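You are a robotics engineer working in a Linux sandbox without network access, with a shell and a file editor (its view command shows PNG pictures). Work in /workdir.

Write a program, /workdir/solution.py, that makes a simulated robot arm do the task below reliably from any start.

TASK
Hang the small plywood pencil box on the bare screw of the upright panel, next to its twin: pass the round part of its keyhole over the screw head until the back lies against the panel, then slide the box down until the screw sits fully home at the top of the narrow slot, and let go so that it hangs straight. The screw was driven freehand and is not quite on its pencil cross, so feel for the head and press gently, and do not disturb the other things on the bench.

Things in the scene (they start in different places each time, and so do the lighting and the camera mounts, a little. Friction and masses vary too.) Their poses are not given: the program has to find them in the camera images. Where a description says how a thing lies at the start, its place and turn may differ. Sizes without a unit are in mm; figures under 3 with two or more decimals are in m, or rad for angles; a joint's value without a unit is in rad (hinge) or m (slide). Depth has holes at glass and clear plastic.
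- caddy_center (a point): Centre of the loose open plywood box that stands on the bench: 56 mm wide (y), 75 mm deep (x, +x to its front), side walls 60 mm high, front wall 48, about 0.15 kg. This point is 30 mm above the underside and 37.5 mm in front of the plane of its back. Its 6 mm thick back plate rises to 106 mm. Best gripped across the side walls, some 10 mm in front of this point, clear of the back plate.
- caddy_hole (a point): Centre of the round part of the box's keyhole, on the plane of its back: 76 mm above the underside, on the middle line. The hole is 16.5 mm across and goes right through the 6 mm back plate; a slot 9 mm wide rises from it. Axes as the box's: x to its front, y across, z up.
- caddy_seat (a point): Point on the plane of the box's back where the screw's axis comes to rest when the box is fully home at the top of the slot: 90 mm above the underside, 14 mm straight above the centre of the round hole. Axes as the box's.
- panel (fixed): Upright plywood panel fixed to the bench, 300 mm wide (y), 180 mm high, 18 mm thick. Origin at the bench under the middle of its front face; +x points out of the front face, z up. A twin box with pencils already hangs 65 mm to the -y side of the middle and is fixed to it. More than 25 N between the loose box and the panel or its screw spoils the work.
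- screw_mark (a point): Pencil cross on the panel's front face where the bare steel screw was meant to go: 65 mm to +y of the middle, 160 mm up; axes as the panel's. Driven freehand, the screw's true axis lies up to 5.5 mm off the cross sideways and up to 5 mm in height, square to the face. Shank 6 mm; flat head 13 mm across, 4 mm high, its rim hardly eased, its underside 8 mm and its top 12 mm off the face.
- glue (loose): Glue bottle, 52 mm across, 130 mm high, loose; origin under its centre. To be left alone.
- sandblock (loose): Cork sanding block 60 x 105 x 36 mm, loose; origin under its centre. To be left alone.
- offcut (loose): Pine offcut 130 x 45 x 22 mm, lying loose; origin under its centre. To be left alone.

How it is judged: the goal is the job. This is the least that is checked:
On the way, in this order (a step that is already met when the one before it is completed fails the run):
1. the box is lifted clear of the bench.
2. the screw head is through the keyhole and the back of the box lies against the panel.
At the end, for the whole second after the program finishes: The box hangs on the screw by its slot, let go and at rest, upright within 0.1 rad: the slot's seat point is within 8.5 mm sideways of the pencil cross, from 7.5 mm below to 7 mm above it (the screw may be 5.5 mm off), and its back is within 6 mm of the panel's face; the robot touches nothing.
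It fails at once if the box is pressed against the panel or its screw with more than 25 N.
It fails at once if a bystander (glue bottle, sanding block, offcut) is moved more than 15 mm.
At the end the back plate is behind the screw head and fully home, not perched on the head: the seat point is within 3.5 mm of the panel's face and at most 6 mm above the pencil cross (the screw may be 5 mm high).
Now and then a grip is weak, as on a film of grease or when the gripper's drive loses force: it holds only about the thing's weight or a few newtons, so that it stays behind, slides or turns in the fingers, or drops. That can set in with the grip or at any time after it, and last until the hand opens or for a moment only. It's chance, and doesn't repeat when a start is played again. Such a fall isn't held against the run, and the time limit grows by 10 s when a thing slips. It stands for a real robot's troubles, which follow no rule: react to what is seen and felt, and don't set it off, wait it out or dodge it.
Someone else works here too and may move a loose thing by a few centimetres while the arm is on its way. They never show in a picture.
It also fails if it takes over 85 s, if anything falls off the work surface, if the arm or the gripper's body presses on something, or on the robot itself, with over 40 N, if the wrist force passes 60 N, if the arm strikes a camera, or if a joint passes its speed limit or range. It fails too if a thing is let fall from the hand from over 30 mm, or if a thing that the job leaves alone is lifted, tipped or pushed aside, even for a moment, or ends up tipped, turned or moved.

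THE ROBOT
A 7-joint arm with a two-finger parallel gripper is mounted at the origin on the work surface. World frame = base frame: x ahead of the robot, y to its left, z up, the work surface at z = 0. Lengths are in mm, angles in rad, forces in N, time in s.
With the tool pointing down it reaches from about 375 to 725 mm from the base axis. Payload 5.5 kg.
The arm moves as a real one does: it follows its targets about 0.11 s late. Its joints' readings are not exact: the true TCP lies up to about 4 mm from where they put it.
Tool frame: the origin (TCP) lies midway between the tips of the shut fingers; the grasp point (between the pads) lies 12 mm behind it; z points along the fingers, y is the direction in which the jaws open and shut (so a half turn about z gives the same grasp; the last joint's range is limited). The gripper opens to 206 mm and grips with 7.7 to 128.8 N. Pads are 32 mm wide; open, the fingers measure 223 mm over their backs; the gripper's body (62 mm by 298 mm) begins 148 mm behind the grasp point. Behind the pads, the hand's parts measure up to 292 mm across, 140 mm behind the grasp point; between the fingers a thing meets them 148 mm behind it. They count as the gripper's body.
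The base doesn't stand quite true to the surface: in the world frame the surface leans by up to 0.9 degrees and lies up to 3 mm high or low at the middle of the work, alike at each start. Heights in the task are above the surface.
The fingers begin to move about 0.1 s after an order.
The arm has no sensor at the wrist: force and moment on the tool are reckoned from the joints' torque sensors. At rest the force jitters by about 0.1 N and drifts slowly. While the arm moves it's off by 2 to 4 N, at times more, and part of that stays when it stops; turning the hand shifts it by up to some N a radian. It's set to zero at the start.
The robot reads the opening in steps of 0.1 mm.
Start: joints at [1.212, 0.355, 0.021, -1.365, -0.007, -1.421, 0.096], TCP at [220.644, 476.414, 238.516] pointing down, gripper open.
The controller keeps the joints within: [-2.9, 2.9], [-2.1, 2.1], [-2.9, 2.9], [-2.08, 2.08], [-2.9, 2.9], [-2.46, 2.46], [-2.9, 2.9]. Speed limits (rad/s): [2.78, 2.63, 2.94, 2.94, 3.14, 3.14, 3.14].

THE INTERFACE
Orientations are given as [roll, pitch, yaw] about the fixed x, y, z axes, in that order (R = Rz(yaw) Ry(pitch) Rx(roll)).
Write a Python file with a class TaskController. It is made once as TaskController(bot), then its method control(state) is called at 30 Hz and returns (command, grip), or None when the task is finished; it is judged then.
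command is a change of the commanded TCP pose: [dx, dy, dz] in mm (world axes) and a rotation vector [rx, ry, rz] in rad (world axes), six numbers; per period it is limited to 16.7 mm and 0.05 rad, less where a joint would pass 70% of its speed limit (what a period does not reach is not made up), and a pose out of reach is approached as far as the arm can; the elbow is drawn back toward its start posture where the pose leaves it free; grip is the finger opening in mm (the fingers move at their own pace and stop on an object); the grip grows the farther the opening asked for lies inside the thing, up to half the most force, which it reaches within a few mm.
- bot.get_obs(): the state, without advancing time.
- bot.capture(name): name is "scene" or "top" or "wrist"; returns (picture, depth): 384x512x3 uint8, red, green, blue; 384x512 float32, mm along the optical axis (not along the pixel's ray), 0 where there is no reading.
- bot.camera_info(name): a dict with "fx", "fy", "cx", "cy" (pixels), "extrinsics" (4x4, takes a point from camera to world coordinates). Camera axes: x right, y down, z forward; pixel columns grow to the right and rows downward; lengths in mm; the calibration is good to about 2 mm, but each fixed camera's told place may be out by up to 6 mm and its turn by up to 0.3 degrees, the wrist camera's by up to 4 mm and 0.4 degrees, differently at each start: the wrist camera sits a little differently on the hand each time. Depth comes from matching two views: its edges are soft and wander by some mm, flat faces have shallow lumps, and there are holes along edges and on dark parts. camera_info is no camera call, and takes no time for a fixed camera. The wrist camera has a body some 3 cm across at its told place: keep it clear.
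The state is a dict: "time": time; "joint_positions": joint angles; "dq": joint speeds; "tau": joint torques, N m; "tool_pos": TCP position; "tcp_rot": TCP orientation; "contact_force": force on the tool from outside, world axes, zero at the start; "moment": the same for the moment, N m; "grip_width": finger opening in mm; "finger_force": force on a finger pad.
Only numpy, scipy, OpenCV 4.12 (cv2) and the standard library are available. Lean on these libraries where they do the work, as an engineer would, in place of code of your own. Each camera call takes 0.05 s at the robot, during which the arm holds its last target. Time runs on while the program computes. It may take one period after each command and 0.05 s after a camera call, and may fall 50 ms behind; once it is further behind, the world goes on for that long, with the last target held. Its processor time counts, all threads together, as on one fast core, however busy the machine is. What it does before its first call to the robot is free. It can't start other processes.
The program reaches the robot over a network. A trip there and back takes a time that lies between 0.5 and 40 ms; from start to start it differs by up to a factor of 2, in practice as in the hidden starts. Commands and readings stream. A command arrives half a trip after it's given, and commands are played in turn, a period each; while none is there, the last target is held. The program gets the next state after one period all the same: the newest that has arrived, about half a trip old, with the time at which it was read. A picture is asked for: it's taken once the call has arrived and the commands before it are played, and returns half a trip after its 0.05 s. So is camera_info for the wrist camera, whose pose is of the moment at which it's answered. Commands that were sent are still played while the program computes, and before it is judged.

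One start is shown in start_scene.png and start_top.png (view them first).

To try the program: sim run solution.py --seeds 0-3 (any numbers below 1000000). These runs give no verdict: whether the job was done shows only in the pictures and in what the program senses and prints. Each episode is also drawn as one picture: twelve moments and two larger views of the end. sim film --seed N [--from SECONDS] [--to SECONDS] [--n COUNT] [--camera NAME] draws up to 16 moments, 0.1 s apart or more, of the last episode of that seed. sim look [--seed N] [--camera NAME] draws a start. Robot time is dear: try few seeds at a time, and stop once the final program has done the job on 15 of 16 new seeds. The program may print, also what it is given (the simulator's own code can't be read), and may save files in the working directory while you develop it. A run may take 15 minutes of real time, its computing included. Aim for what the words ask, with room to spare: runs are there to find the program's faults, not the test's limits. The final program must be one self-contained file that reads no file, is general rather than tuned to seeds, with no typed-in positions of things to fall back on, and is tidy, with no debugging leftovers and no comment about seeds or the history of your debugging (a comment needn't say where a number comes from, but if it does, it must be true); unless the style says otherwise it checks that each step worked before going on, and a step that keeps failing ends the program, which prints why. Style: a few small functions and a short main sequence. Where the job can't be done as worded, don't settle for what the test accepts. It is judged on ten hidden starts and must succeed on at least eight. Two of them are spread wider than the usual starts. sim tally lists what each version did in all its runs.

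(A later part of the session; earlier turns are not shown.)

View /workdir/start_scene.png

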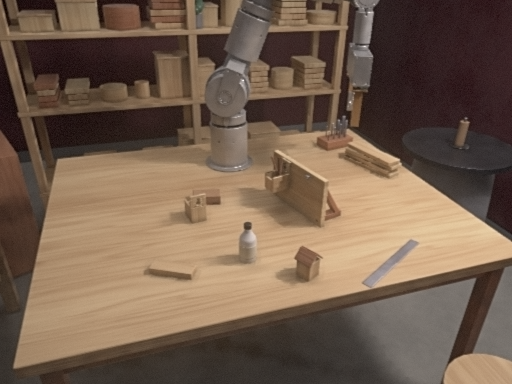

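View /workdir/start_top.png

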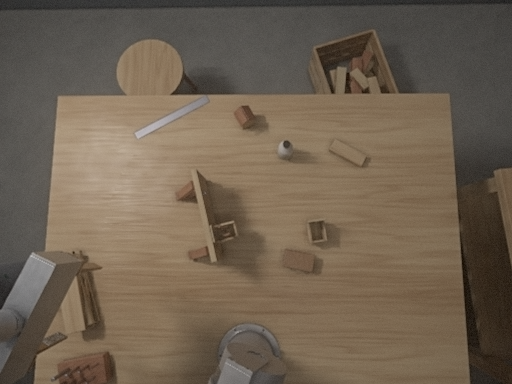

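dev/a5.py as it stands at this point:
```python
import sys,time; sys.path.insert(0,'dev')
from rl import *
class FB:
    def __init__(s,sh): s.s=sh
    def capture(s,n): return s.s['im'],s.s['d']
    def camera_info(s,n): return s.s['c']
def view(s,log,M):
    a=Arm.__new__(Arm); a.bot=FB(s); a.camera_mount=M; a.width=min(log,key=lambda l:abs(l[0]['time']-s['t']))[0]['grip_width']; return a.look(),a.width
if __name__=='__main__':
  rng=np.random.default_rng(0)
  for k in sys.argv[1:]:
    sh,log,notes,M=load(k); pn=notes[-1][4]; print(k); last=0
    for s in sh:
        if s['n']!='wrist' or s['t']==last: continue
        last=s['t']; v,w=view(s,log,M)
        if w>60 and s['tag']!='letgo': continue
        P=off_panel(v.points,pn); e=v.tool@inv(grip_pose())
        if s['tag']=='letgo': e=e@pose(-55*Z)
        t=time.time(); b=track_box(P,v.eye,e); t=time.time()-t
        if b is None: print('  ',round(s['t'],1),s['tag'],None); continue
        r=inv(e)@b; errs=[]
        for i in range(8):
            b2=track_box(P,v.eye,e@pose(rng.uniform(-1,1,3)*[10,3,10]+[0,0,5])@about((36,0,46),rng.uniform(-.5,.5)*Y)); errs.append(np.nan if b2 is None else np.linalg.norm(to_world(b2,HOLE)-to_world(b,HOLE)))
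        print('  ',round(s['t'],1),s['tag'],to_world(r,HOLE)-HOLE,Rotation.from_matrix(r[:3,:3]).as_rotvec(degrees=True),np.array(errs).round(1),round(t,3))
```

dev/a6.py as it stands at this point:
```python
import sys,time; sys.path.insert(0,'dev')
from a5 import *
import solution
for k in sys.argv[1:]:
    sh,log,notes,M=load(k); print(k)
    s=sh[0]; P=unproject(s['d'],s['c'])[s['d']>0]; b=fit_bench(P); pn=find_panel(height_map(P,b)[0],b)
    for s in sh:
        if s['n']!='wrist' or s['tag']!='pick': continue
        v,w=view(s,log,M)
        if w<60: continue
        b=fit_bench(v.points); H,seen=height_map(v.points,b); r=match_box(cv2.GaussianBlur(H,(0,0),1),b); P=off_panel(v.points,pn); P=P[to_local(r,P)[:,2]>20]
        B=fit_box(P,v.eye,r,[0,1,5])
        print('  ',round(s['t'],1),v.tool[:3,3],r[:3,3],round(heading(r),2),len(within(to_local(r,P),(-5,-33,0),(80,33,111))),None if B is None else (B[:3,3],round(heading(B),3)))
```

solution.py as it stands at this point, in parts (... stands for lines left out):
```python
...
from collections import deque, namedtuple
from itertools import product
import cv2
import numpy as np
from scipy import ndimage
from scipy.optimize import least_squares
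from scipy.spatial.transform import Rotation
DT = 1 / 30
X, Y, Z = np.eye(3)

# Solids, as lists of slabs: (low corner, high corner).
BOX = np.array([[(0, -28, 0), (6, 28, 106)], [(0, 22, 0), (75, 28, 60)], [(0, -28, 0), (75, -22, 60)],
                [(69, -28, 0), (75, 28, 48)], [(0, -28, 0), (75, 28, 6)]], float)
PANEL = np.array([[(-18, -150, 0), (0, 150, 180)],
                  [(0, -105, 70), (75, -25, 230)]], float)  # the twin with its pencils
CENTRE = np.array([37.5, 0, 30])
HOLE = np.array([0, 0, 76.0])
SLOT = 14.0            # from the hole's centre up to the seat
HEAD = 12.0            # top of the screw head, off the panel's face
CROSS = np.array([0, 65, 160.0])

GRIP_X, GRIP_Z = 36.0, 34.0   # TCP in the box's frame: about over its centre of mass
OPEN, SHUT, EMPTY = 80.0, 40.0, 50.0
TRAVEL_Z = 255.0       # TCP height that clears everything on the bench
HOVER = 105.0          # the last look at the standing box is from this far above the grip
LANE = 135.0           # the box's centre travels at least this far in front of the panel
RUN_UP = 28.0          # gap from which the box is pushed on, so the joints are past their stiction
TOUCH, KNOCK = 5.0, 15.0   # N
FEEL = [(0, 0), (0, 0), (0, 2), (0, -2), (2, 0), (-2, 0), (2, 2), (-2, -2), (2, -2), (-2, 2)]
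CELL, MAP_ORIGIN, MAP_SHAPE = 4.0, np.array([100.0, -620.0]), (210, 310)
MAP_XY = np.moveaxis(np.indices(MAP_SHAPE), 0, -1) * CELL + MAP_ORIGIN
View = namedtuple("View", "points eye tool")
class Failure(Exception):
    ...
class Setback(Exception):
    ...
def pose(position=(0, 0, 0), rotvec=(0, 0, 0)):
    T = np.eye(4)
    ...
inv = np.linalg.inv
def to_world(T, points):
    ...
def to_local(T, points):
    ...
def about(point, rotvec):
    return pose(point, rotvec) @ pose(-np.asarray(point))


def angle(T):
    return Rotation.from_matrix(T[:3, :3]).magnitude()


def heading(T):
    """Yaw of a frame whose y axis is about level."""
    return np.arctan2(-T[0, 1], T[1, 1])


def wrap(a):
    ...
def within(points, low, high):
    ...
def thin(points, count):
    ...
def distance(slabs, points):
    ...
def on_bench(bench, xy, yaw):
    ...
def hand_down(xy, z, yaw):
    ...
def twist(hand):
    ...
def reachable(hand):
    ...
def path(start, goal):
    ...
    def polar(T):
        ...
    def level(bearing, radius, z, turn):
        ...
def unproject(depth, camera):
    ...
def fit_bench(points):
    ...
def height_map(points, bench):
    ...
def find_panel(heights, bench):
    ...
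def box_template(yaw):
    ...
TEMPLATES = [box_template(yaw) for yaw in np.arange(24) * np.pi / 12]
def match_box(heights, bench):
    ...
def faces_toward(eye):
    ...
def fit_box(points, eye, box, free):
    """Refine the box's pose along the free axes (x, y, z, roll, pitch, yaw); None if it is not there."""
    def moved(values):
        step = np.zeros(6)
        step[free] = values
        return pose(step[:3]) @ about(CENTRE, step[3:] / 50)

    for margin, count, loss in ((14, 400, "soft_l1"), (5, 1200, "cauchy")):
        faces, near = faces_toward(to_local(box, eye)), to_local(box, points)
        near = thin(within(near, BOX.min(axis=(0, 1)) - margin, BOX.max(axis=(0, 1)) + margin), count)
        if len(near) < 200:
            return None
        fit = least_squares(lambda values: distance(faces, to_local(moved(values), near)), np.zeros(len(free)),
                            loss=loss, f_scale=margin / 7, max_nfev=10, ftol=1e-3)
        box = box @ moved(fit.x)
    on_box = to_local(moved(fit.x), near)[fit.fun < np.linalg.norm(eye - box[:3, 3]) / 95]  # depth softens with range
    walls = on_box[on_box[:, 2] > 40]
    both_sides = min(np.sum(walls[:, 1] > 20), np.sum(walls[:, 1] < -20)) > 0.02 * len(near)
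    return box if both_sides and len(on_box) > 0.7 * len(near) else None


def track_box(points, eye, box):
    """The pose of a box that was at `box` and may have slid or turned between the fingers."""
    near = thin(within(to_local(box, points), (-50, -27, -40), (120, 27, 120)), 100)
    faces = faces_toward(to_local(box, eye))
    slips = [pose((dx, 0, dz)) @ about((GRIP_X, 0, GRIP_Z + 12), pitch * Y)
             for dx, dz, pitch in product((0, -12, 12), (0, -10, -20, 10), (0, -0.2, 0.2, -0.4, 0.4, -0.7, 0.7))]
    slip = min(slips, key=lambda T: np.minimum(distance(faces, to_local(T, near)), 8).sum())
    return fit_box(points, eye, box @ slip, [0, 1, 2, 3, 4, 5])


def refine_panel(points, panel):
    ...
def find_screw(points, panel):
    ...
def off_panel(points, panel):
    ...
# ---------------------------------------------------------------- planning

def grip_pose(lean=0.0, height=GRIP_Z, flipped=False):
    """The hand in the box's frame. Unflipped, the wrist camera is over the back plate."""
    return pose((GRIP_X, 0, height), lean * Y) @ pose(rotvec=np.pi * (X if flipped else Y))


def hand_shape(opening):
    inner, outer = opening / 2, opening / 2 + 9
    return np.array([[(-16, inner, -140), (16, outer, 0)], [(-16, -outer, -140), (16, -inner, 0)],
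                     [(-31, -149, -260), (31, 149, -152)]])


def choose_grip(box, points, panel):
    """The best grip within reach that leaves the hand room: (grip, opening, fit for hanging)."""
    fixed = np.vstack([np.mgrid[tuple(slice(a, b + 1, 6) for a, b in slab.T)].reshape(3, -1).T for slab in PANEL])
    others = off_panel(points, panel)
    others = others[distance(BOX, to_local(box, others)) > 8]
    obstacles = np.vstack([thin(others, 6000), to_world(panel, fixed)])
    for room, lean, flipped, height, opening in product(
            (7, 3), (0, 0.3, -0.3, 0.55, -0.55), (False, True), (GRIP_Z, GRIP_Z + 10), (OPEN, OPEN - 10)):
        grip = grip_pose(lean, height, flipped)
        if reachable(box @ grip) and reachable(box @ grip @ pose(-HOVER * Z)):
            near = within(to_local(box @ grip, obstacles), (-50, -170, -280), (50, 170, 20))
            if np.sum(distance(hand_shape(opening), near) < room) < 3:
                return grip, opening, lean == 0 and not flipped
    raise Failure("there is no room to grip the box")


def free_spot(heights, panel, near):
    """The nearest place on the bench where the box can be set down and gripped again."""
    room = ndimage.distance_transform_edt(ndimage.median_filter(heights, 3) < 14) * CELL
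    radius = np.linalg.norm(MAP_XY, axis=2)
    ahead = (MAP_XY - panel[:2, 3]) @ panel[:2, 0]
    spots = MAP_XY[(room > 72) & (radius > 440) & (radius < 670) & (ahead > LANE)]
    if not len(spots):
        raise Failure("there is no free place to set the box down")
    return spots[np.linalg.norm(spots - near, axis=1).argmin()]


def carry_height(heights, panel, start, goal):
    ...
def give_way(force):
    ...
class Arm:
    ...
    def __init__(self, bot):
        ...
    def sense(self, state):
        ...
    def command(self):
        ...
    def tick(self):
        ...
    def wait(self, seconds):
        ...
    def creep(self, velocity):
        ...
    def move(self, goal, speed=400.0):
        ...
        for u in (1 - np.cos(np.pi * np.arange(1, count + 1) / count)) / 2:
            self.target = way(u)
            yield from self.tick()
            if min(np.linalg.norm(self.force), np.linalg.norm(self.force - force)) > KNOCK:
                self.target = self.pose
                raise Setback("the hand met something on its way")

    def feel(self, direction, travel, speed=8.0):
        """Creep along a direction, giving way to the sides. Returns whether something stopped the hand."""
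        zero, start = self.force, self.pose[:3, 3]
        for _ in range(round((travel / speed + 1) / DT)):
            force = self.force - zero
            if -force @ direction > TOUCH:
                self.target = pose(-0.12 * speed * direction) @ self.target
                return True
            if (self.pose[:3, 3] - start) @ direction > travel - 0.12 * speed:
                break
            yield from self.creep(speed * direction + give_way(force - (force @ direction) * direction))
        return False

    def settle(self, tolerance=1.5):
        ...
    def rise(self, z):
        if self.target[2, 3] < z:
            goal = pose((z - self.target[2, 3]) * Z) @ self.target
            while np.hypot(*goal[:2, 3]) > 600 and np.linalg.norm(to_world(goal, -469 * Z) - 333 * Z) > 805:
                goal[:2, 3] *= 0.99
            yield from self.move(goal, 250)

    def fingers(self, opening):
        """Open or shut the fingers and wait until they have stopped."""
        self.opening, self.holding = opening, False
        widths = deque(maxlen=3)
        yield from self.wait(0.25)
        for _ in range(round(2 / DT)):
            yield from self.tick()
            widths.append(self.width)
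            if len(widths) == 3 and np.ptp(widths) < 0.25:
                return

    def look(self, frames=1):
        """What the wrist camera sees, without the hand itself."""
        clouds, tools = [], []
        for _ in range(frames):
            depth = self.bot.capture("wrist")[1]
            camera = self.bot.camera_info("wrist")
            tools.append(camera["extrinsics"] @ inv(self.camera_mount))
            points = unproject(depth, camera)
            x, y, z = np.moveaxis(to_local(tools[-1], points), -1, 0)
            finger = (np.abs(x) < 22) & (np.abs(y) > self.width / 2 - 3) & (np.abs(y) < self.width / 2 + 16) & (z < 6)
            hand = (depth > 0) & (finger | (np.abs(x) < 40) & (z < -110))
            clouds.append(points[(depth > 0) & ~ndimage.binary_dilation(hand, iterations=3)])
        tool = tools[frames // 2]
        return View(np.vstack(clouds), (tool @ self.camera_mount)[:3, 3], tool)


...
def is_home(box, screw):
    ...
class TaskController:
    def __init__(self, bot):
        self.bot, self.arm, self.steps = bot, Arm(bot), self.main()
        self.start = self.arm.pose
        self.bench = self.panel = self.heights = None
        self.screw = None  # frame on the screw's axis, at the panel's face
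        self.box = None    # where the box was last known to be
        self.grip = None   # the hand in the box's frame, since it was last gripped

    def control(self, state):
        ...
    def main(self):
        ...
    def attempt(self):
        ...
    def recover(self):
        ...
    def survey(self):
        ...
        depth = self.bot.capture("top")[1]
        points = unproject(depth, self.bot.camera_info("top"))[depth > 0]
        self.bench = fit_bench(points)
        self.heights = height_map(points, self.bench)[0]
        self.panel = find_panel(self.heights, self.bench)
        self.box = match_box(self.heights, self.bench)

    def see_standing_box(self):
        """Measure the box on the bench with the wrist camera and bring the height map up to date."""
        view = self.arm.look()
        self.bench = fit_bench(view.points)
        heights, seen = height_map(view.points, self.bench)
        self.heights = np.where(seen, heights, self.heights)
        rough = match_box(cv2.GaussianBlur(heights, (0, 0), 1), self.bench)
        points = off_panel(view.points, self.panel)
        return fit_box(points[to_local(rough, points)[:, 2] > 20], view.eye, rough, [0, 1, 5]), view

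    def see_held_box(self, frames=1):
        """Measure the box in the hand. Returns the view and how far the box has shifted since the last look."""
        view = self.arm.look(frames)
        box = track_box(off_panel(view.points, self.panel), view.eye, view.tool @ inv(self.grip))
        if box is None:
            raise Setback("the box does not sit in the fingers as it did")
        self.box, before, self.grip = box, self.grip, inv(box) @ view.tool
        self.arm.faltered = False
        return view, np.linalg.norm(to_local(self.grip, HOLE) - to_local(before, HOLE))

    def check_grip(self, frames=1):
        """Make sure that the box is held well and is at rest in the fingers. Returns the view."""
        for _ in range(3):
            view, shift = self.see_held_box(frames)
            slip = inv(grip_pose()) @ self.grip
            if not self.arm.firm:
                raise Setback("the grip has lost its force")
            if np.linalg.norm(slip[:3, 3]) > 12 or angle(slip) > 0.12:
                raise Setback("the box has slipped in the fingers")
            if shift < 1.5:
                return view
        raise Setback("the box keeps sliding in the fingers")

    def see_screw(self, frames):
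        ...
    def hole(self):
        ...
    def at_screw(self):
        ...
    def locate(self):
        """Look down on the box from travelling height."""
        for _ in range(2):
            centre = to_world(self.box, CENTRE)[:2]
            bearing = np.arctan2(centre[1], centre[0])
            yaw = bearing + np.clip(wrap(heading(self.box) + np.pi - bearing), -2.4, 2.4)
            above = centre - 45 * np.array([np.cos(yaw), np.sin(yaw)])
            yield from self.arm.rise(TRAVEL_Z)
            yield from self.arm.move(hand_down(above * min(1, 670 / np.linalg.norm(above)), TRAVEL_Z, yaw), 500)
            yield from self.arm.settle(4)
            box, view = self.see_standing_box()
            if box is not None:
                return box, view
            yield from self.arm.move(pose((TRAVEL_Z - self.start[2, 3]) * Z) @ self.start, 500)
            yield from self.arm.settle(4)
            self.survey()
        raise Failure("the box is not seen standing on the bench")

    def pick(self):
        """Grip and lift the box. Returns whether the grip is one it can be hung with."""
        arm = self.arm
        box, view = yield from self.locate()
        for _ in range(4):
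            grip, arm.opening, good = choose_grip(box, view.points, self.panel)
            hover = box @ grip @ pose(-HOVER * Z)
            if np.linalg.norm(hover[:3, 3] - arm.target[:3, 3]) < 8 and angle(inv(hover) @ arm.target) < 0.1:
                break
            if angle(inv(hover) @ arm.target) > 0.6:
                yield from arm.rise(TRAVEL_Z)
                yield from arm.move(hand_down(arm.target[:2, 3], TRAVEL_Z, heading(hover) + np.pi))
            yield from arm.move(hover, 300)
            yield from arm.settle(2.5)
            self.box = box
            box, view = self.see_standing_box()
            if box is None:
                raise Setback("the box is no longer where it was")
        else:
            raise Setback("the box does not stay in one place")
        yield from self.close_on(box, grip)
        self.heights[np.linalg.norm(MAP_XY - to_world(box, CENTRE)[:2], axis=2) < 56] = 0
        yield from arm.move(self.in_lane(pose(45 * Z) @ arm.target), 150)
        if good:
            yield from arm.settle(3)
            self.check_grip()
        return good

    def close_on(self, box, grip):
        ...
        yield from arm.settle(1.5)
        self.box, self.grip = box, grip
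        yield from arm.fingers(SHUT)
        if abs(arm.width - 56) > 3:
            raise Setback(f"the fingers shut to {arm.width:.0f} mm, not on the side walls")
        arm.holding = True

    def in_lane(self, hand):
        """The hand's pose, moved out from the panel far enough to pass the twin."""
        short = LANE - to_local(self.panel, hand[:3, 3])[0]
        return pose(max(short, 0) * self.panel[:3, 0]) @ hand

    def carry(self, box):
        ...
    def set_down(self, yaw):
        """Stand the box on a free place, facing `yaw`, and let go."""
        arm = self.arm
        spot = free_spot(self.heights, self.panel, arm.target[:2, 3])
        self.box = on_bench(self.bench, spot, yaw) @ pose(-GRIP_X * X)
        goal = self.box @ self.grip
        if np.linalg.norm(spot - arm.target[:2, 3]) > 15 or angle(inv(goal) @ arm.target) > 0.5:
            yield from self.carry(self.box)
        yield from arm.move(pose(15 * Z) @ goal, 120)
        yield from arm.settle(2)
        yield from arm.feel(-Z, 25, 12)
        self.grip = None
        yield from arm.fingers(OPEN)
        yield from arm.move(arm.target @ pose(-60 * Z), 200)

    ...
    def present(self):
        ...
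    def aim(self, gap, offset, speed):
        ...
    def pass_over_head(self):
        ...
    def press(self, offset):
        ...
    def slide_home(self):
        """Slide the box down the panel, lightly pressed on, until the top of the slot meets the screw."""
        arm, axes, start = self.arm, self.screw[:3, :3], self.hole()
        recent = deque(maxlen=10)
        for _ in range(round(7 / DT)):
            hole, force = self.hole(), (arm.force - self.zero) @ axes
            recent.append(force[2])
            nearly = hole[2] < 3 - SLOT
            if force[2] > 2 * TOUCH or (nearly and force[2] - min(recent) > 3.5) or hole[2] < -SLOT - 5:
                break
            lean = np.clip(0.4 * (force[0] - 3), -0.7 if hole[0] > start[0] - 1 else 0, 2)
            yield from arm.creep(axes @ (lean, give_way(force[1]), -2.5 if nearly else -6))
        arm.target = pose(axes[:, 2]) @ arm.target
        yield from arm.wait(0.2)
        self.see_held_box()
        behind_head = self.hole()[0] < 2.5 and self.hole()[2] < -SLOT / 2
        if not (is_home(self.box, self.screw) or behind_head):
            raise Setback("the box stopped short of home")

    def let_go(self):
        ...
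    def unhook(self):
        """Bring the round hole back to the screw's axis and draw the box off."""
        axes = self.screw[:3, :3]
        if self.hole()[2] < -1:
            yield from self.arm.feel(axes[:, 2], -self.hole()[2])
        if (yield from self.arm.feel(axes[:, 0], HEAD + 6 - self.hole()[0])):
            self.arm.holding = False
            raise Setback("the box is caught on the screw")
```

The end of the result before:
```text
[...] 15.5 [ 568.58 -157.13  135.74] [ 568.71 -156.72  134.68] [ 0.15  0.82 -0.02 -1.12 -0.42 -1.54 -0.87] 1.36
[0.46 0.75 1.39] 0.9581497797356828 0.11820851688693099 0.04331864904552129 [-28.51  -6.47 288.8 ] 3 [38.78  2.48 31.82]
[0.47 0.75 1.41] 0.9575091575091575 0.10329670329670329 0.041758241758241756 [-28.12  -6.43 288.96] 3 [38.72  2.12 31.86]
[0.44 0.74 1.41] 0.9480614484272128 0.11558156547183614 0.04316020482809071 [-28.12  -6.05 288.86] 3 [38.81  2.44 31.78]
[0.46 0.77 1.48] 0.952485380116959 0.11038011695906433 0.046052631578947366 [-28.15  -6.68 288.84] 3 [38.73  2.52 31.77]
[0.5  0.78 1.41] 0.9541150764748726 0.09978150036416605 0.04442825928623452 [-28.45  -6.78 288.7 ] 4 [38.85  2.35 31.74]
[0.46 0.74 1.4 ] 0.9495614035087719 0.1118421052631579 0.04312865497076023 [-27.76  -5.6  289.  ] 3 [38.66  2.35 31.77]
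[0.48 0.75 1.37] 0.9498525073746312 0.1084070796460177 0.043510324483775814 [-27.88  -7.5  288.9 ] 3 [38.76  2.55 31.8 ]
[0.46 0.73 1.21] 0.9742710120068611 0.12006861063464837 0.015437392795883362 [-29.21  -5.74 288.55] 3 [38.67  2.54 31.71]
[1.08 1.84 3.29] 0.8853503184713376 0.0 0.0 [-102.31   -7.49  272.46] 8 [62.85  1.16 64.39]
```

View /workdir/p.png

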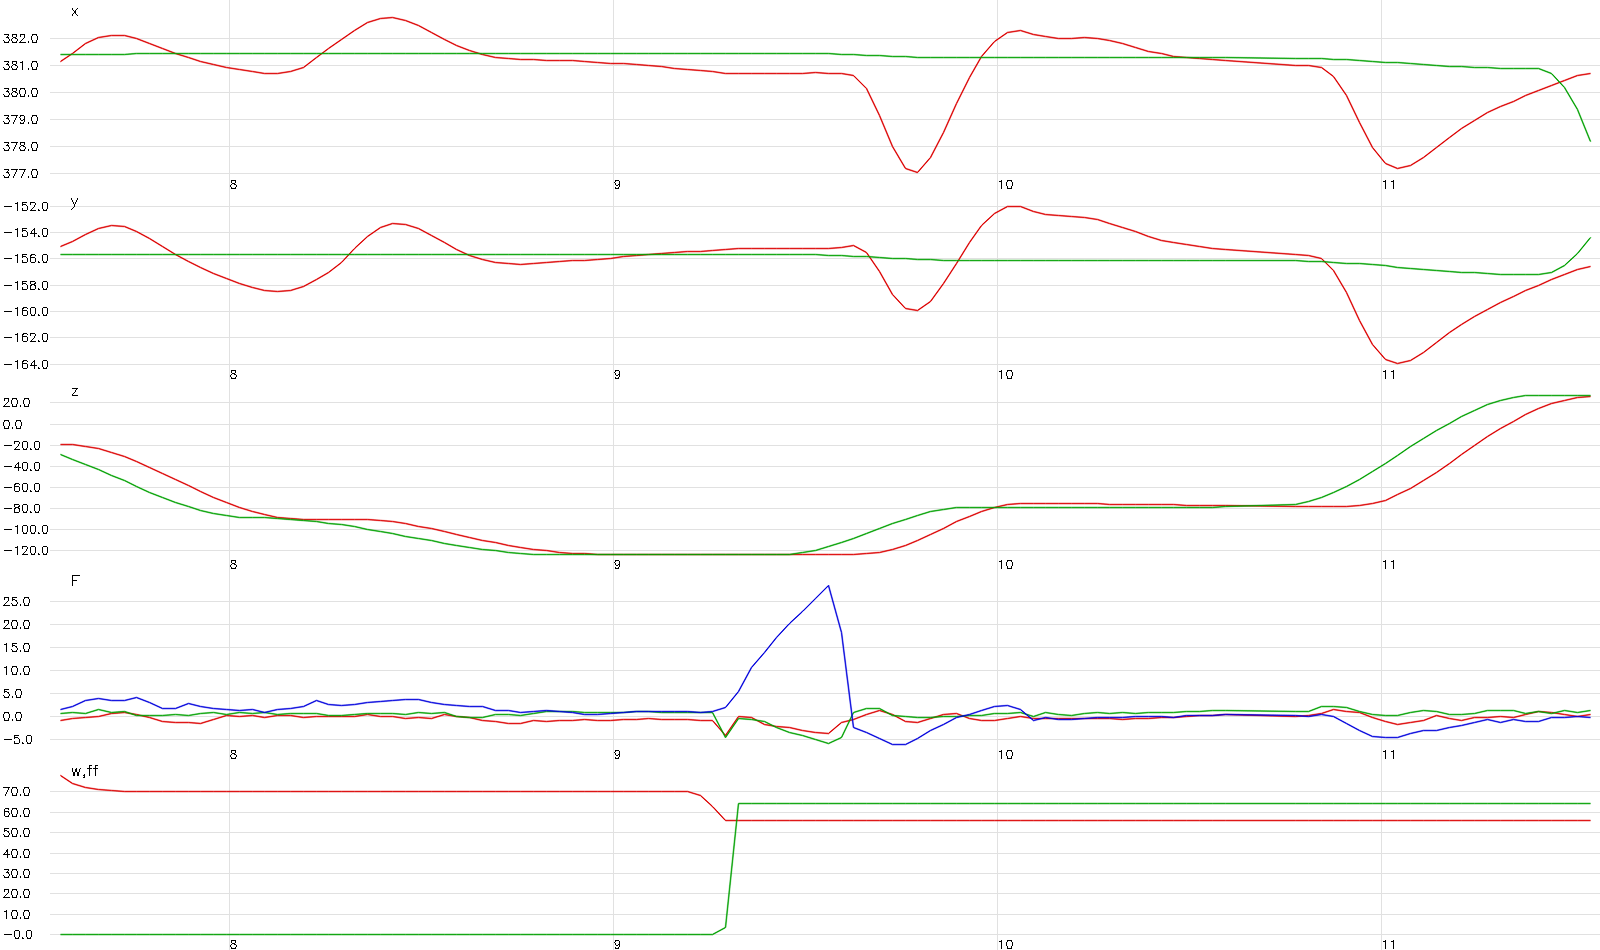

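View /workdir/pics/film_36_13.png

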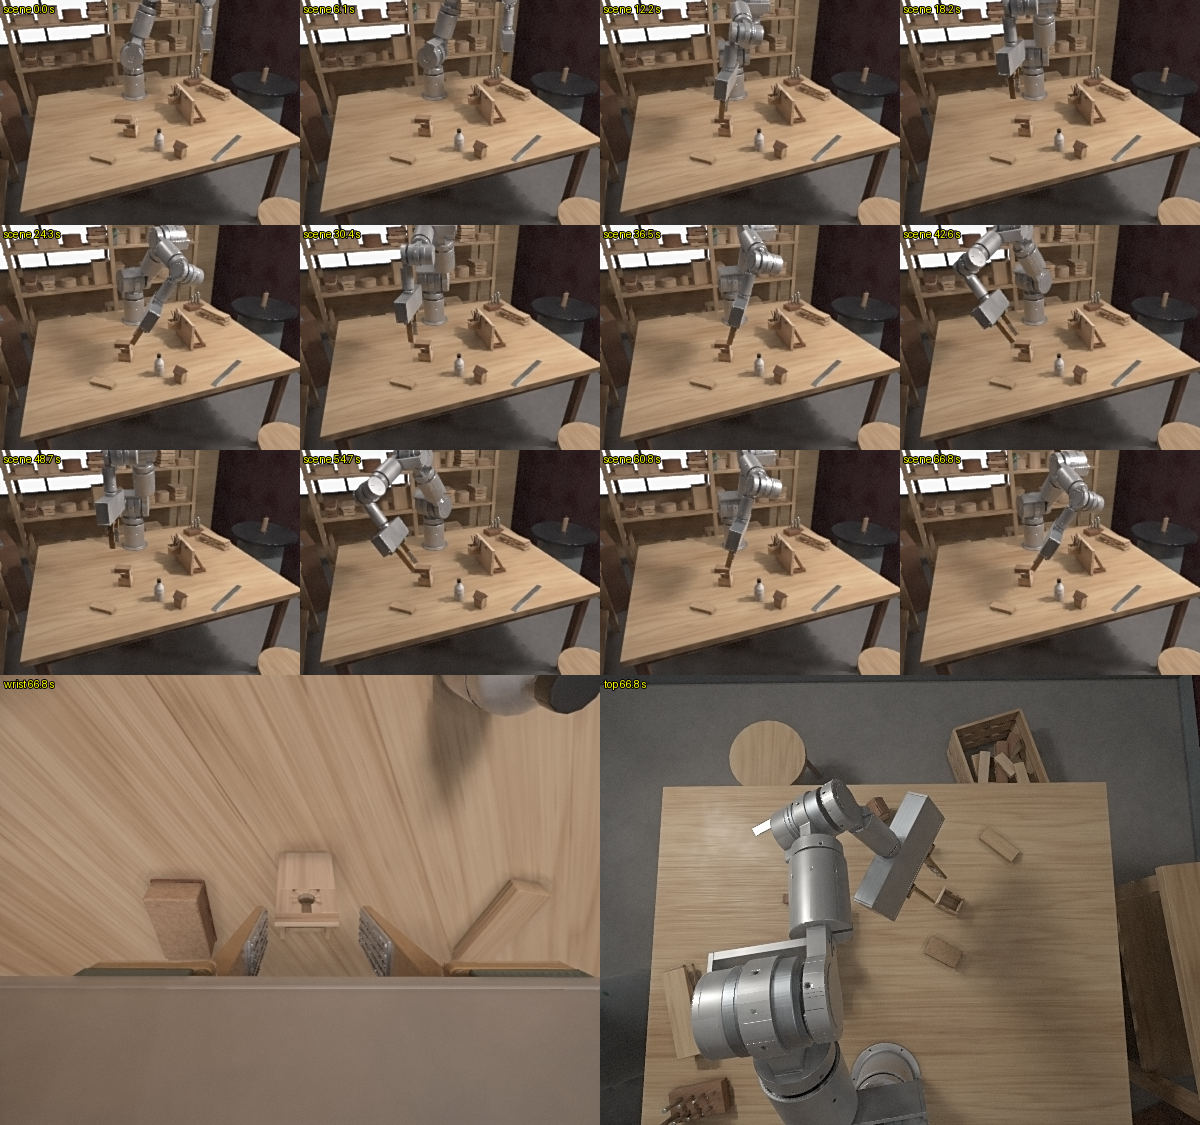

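```bash
cd /workdir; python3 -c "
import sys; sys.path.insert(0,'dev')
from a5 import *
trace(13757,17.5,22.5)
ims=[]
for k,i in ((83916,2),(11207,1),(11207,3),(14793,2)):
    sh,log,notes,M=load(k); s=sh[i]; v,w=view(s,log,M); P=unproject(s['d'],s['c']); L=to_local(v.tool,P); x,y,z=np.moveaxis(L,-1,0)
    finger = (np.abs(x) < 22) & (np.abs(y) > w / 2 - 3) & (np.abs(y) < w / 2 + 16) & (z < 6)
    hand = (s['d'] > 0) & (finger | (np.abs(x) < 40) & (z < -110)); m=(s['d']>0)&~ndimage.binary_dilation(hand,iterations=3)
    sl=np.s_[90:270,130:390]
    ims.append(cv2.resize(np.vstack([s['im'][sl][...,::-1],col(P[...,2],-10,200,s['d']>0)[sl],col(P[...,2],-10,200,m)[sl]]),None,fx=1.9,fy=1.9,interpolation=0))
cv2.imwrite('m.png',np.hstack(ims))
"
```

View /workdir/m.png

View /workdir/p.png

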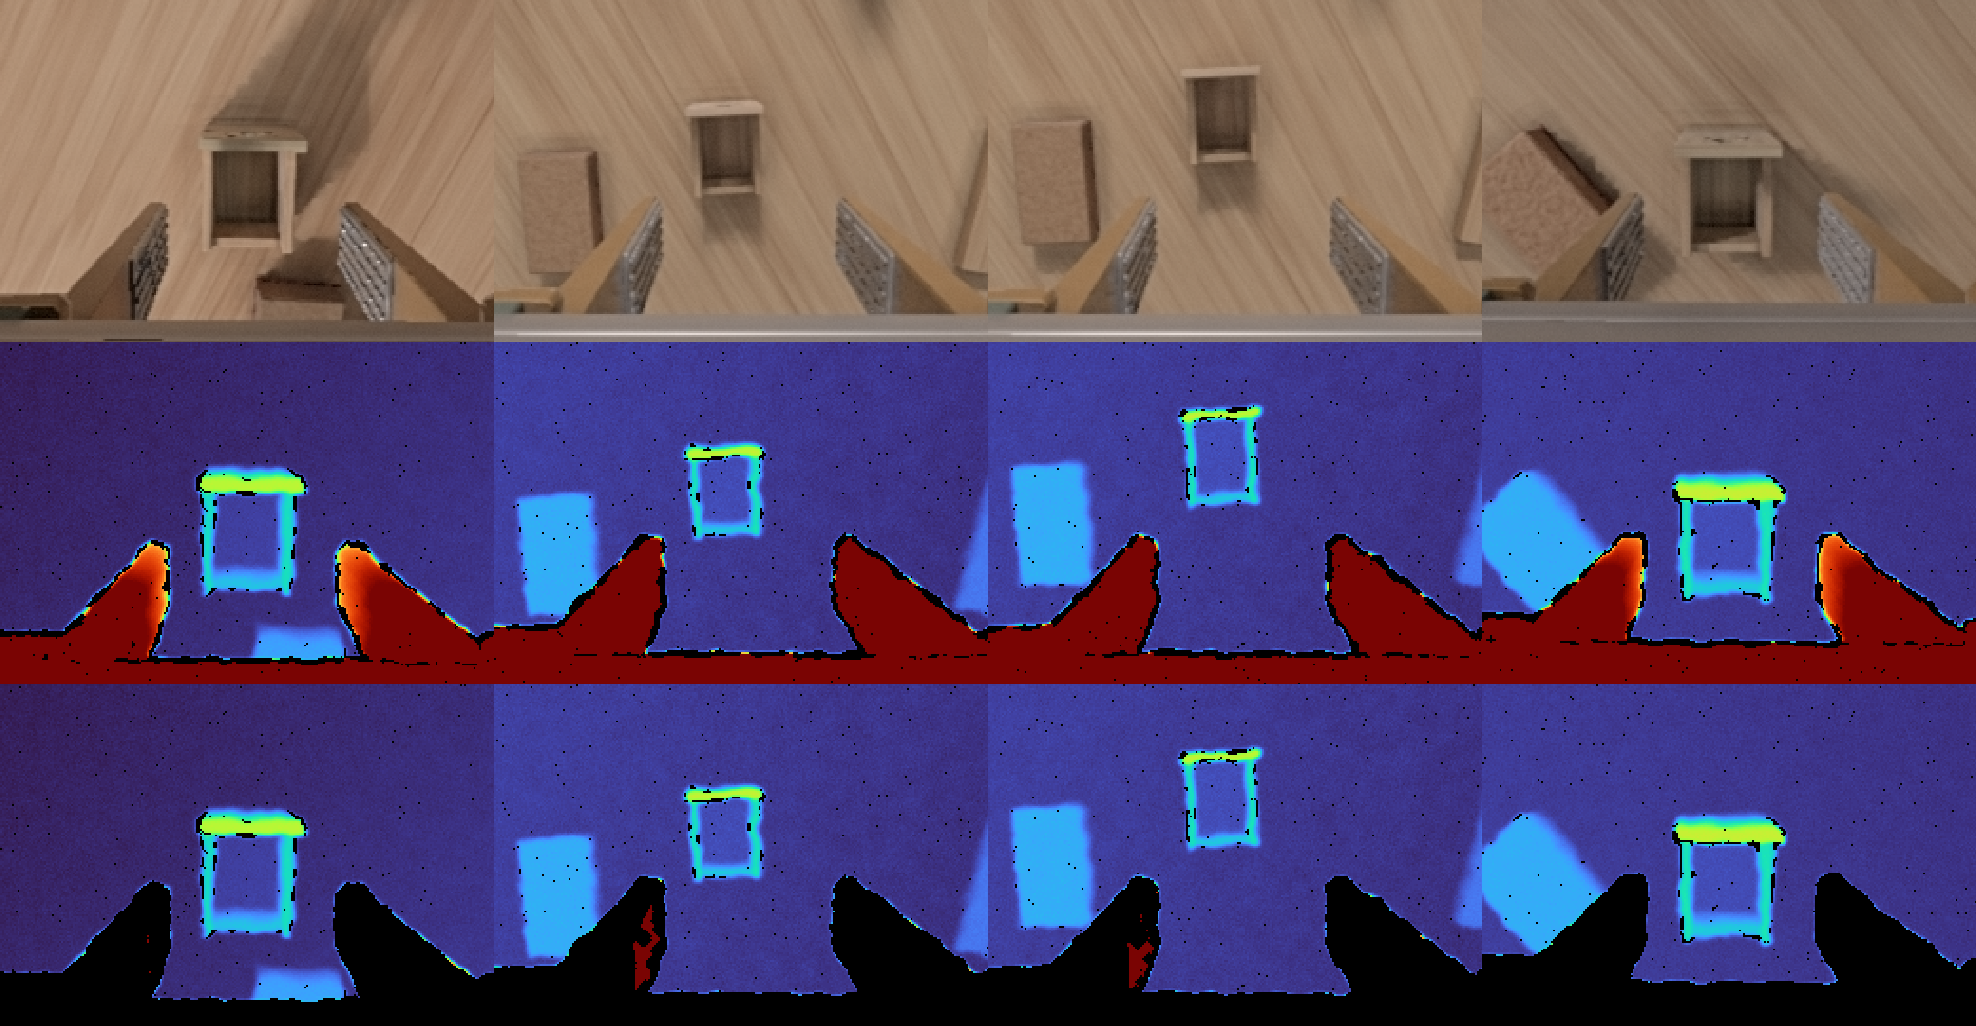

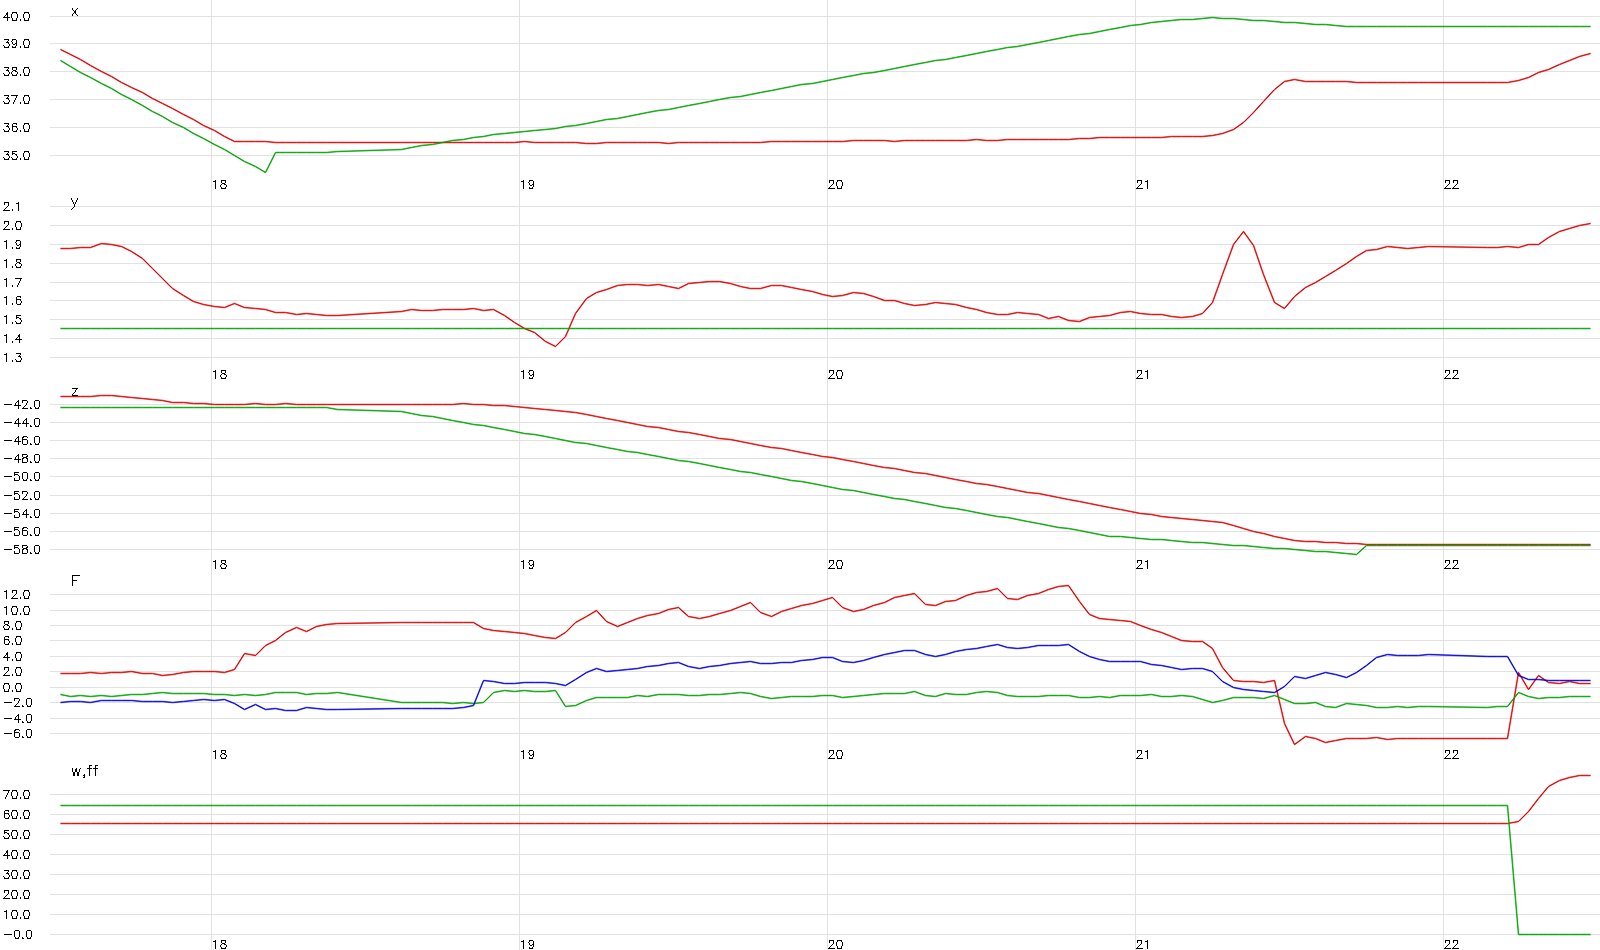

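```bash
cd /workdir; python3 - <<'E'
s=open('solution.py').read()
def rep(a,b):
    global s
    assert s.count(a)==1,(a,s.count(a)); s=s.replace(a,b)
rep('''            finger = (np.abs(x) < 22) & (np.abs(y) > self.width / 2 - 3) & (np.abs(y) < self.width / 2 + 16) & (z < 6)
''','''            beside = np.abs(y) - self.width / 2
            finger = (np.abs(x) < 26) & (beside > -slack) & (beside < 20) & (z < 8)
''')
rep("        clouds, tools = [], []\n","        clouds, tools = [], []\n        slack, fringe = (2, 2) if self.holding else (10, 5)\n")
rep("iterations=3)","iterations=fringe)")
a=s.index("    walls = on_box["); b=s.index("def track_box")
s=s[:a]+'''    walls = np.sum((on_box[:, 2] > 40) & (np.abs(on_box[:, 1]) > 20))
    return box if walls > 0.05 * len(near) and len(on_box) > 0.7 * len(near) else None


'''+s[b:]
a=s.index("def choose_grip"); b=s.index("def free_spot")
s=s[:a]+'''def obstacles(points, box, panel):
    """Points on everything but the box: what is seen, and the panel with the twin."""
    fixed = np.vstack([np.mgrid[tuple(slice(a, b + 1, 6) for a, b in slab.T)].reshape(3, -1).T for slab in PANEL])
    others = off_panel(points, panel)
    return np.vstack([others[distance(BOX, to_local(box, others)) > 9], to_world(panel, fixed)])


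def has_room(hand, opening, points, room):
    inner, outer = opening / 2, opening / 2 + 9
    shape = np.array([[(-16, inner, -140), (16, outer, 0)], [(-16, -outer, -140), (16, -inner, 0)],
                      [(-31, -149, -260), (31, 149, -152)]])
    near = within(to_local(hand, points), (-50, -170, -280), (50, 170, 20))
    return np.sum(distance(shape, near) < room) < 4


def choose_grip(box, points):
    """The best grip within reach that leaves the hand room, and its opening."""
    for room, lean, flipped, opening, height in product(
            (6, 3), (0, 0.3, -0.3, 0.55, -0.55), (False, True), (OPEN, OPEN - 8), (GRIP_Z, GRIP_Z + 9)):
        grip = grip_pose(lean, height, flipped)
        if (reachable(box @ grip) and reachable(box @ grip @ pose(-HOVER * Z))
                and has_room(box @ grip, opening, points, room)):
            return grip, opening
    raise Failure("there is no room to grip the box")


'''+s[b:]
a=s.index("def hand_shape"); b=s.index("def obstacles"); s=s[:a]+s[b:]
a=s.index("    def see_standing_box"); b=s.index("    def see_held_box")
s=s[:a]+'''    def see_standing_box(self, expected=None):
        """Measure the box on the bench with the wrist camera and bring the height map up to date."""
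        view = self.arm.look()
        self.bench = fit_bench(view.points)
        heights, seen = height_map(view.points, self.bench)
        self.heights = np.where(seen, heights, self.heights)
        points = off_panel(view.points, self.panel)

        def fit(rough):
            rough = on_bench(self.bench, rough[:2, 3], heading(rough))
            return fit_box(points[to_local(rough, points)[:, 2] > 20], view.eye, rough, [0, 1, 5])

        box = None if expected is None else fit(expected)
        if box is None or apart(box, expected) > 7:
            box = fit(match_box(cv2.GaussianBlur(heights, (0, 0), 1), self.bench))
        return box, view

'''+s[b:]
rep('''def heading(T):''','''def apart(box, other):
    """How far two poses of the box differ, at the corner that is worst off."""
    corners = np.array(list(product(*EXTENT.T)))
    return np.linalg.norm(to_world(box, corners) - to_world(other, corners), axis=1).max()


def heading(T):''')
rep("CENTRE = np.array","EXTENT = np.array([BOX.min(axis=(0, 1)), BOX.max(axis=(0, 1))])\nCENTRE = np.array")
rep("BOX.min(axis=(0, 1)) - margin, BOX.max(axis=(0, 1)) + margin","EXTENT[0] - margin, EXTENT[1] + margin")
a=s.index("    def pick(self)"); b=s.index("    def in_lane")
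s=s[:a]+'''    def hover(self):
        """Bring the open hand over the box, following it if it is moved. Returns the grip to take."""
        arm = self.arm
        self.box, view = yield from self.locate()
        for _ in range(4):
            grip, arm.opening = choose_grip(self.box, obstacles(view.points, self.box, self.panel))
            above = self.box @ grip @ pose(-HOVER * Z)
            if angle(inv(above) @ arm.target) > 0.6:
                yield from arm.rise(TRAVEL_Z)
                yield from arm.move(hand_down(arm.target[:2, 3], arm.target[2, 3], heading(above) + np.pi))
            yield from arm.move(above, 300)
            yield from arm.settle(2.5)
            box, view = self.see_standing_box(self.box)
            if box is None:
                raise Setback("the box is no longer where it was")
            moved, self.box = apart(box, self.box) > 9, box
            if not moved and has_room(box @ grip, arm.opening, obstacles(view.points, box, self.panel), 1.5):
                return grip
        raise Setback("the box does not stay in one place")

    def pick(self):
        """Grip and lift the box. Returns whether the grip is one it can be hung with."""
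        grip = yield from self.hover()
        yield from self.close_on(self.box, grip)
        self.heights[np.linalg.norm(MAP_XY - to_world(self.box, CENTRE)[:2], axis=2) < 56] = 0
        yield from self.arm.move(self.in_lane(pose(42 * Z) @ self.arm.target), 120)
        if angle(inv(grip) @ grip_pose()) > 0.1:
            return False
        yield from self.arm.settle(3)
        self.check_grip()
        return True

    def close_on(self, box, grip):
        """Lower the hand and shut it, already rising a little so as not to press the box down."""
        arm = self.arm
        yield from arm.move(box @ grip @ pose(-38 * Z), 150)
        yield from arm.move(box @ grip @ pose(Z), 70)
        yield from arm.settle(1.5)
        self.box, self.grip = box, grip
        yield from arm.fingers(SHUT, 14 * Z)
        if abs(arm.width - 56) > 3:
            raise Setback(f"the fingers shut to {arm.width:.0f} mm, not on the side walls")
        arm.holding = True

'''+s[b:]
a=s.index("    def fingers"); b=s.index("    def look")
s=s[:a]+'''    def fingers(self, opening, velocity=np.zeros(3)):
        """Open or shut the fingers and wait until they have stopped."""
        self.opening, self.holding = opening, False
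        widths = deque(maxlen=3)
        for count in range(round(1 / DT)):
            yield from self.creep(velocity)
            widths.append(self.width)
            if count * DT > 0.3 and np.ptp(widths) < 0.25:
                return

'''+s[b:]
rep("above = centre - 45 *","above = centre - 60 *")
rep("def feel(self, direction, travel, speed=8.0):","def feel(self, direction, travel, zero, speed=8.0):")
rep("zero, start = self.force, self.pose[:3, 3]","start = self.pose[:3, 3]")
rep("arm.feel(-Z, 25, 12)","arm.feel(-Z, 25, arm.force, 12)")
rep("self.arm.feel(axes[:, 2], -self.hole()[2])","self.arm.feel(axes[:, 2], -self.hole()[2], self.zero)")
rep("HEAD + 6 - self.hole()[0]))","HEAD + 6 - self.hole()[0], self.zero))")
rep("round((travel / speed + 1) / DT)","round((travel / speed + 1.5) / DT)")
rep("        self.grip = None   #","        self.zero = None   # the force reading with the held box free of the screw\n        self.grip = None   #")
rep('''            if force[2] > 2 * TOUCH or (nearly and force[2] - min(recent) > 3.5) or hole[2] < -SLOT - 5:
                break
            lean = np.clip(0.4 * (force[0] - 3), -0.7 if hole[0] > start[0] - 1 else 0, 2)
''','''            jammed = force[2] > min(8 + 0.5 * abs(force[0]), 13)
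            if jammed or (nearly and force[2] - min(recent) > 3.5) or hole[2] < -SLOT - 5:
                break
            lean = np.clip(0.6 * (force[0] - 4.5), -1.5 if hole[0] > start[0] - 1 else 0, 5)
''')
rep("np.linalg.norm(slip[:3, 3]) > 12","np.linalg.norm(slip[:3, 3]) > 14")
open('solution.py','w').write(s)
E
sed -i "s/a.camera_mount=M; a.width=\(.*\); return/a.camera_mount=M; a.width=\1; a.holding=a.width<60; return/" dev/a5.py
cat > dev/a6.py <<'E'
import sys,time; sys.path.insert(0,'dev')
from a5 import *
class A:
    def look(s): return s.v
for k in sys.argv[1:]:
    sh,log,notes,M=load(k); print(k)
    s=sh[0]; P=unproject(s['d'],s['c'])[s['d']>0]; b=fit_bench(P); T=TaskController.__new__(TaskController); T.heights=height_map(P,b)[0]; T.panel=find_panel(T.heights,b); T.arm=A(); B=None
    for s in [s for s in sh if s['n']=='wrist' and s['tag']=='pick'][:5]:
        v,w=view(s,log,M)
        if w<60: continue
        T.arm.v=v; t=time.time(); B0=B; B,_=T.see_standing_box(B)
        if B is None: print('   ',round(s['t'],1),None); continue
        ob=obstacles(v.points,B,T.panel); g,o=choose_grip(B,ob); t=time.time()-t
        print('  ',round(s['t'],1),v.tool[:3,3],B[:3,3],round(heading(B),3),None if B0 is None else round(apart(B,B0),1),g[:3,3],round(angle(inv(g)@grip_pose()),2),o,round(t,2),[r for r in range(0,20) if has_room(B@grip_pose(),80,ob,r)][-1:])
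E
OMP_NUM_THREADS=1 python3 dev/a6.py 83916 11207 14793 13757 96395 7998 84328 87793 88339 76865
```

```text
83916
   3.5 [ 390.43 -167.47  255.44] [ 430.66 -228.52   -4.23] 2.023 None [36.  0. 34.] 0.0 80.0 0.2 [19]
   4.8 [ 418.71 -195.52  135.87] [ 429.45 -229.26   -3.29] 2.013 1.7 [36.  0. 34.] 0.0 80.0 0.07 [13]
   6.5 [ 428.48 -224.17  131.96] [ 430.6  -228.62   -0.92] 2.016 2.7 [36.  0. 43.] 0.0 80.0 0.07 [4]
   7.6 [ 401.75 -163.08  145.58] [ 431.63 -227.67   -1.81] 2.018 1.7 [36.  0. 34.] 0.0 80.0 0.07 [14]
   8.8 [ 419.32 -197.77  148.43] [ 429.7  -229.24   -3.47] 2.024 3.4 [36.  0. 34.] 0.0 80.0 0.07 [17]
11207
   3.6 [ 543.63 -217.72  255.85] [ 558.96 -171.39    1.33] -2.037 None [36.  0. 34.] 0.0 80.0 0.2 [19]
   10.1 [ 528.25 -241.36  254.61] [ 559.29 -170.4     1.5 ] -2.031 1.2 [36.  0. 34.] 0.0 80.0 0.05 [19]
   11.6 [ 557.14 -176.41  136.33] [ 558.83 -172.57    0.75] -2.051 2.9 [36.  0. 34.] 0.0 80.0 0.08 [7]
   12.9 [ 514.69 -265.15  139.62] [ 559.39 -171.81    1.22] -2.055 1.2 [36.  0. 34.] 0.0 80.0 0.07 [19]
   14.2 [ 544.09 -205.28  140.64] [ 559.03 -172.58    1.09] -2.048 1.2 [36.  0. 34.] 0.0 80.0 0.08 [18]
14793
   3.9 [ 462.83 -311.13  255.17] [ 519.34 -251.82    0.86] -2.315 None [36.  0. 34.] 0.0 80.0 0.19 [19]
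   5.2 [ 497.31 -277.03  140.11] [ 518.62 -252.48    0.94] -2.303 1.6 [36.  0. 34.] 0.0 80.0 0.08 [8]
   6.1 [ 497.11 -280.01  150.95] [ 517.74 -252.71    1.02] -2.3 1.0 [36.  0. 34.] 0.0 80.0 0.08 [19]
   7.1 [ 495.81 -279.91  142.13] [ 517.49 -252.54    1.06] -2.292 0.4 [36.  0. 34.] 0.0 80.0 0.09 [10]
13757
   3.5 [ 515.34 -194.46  256.3 ] [ 463.28 -126.88   -3.85] -0.899 None [36.  0. 34.] 0.0 80.0 0.2 [19]
   4.8 [ 487.63 -156.08  135.19] [ 463.96 -128.78   -3.75] -0.894 2.2 [36.  0. 34.] 0.0 80.0 0.08 [13]
96395
   4.3 [ 587.61 -323.31  255.29] [ 634.74 -258.76    1.36] -1.768 None [36.  0. 34.] 0.0 80.0 0.25 [19]
   5.7 [ 629.1  -294.6   139.47] [ 633.83 -259.23    0.95] -1.751 1.4 [36.  0. 34.] 0.0 80.0 0.1 [19]
7998
   3.4 [ 614.79 -107.69  253.75] [ 679.28 -148.7    -1.58] 2.721 None [36.  0. 34.] 0.0 80.0 0.18 [19]
   4.6 [ 648.21 -134.42  137.27] [ 678.1  -150.68   -1.53] 2.695 2.6 [36.  0. 34.] 0.0 80.0 0.07 [19]
84328
   3.9 [ 561.89 -266.89  254.2 ] [ 579.03 -330.01   -1.35] 1.981 None [36.  0. 34.] 0.0 80.0 0.27 [19]
   5.3 [ 567.46 -298.49  138.14] [ 578.46 -333.7    -1.18] 1.963 4.2 [36.  0. 34.] 0.0 80.0 0.1 [19]
Traceback (most recent call last):
  File "/workdir/dev/a6.py", line 13, in <module>
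    ob=obstacles(v.points,B,T.panel); g,o=choose_grip(B,ob); t=time.time()-t
                                          ~~~~~~~~~~~^^^^^^
  File "/workdir/solution.py", line 317, in choose_grip
    raise Failure("there is no room to grip the box")
solution.Failure: there is no room to grip the box
```

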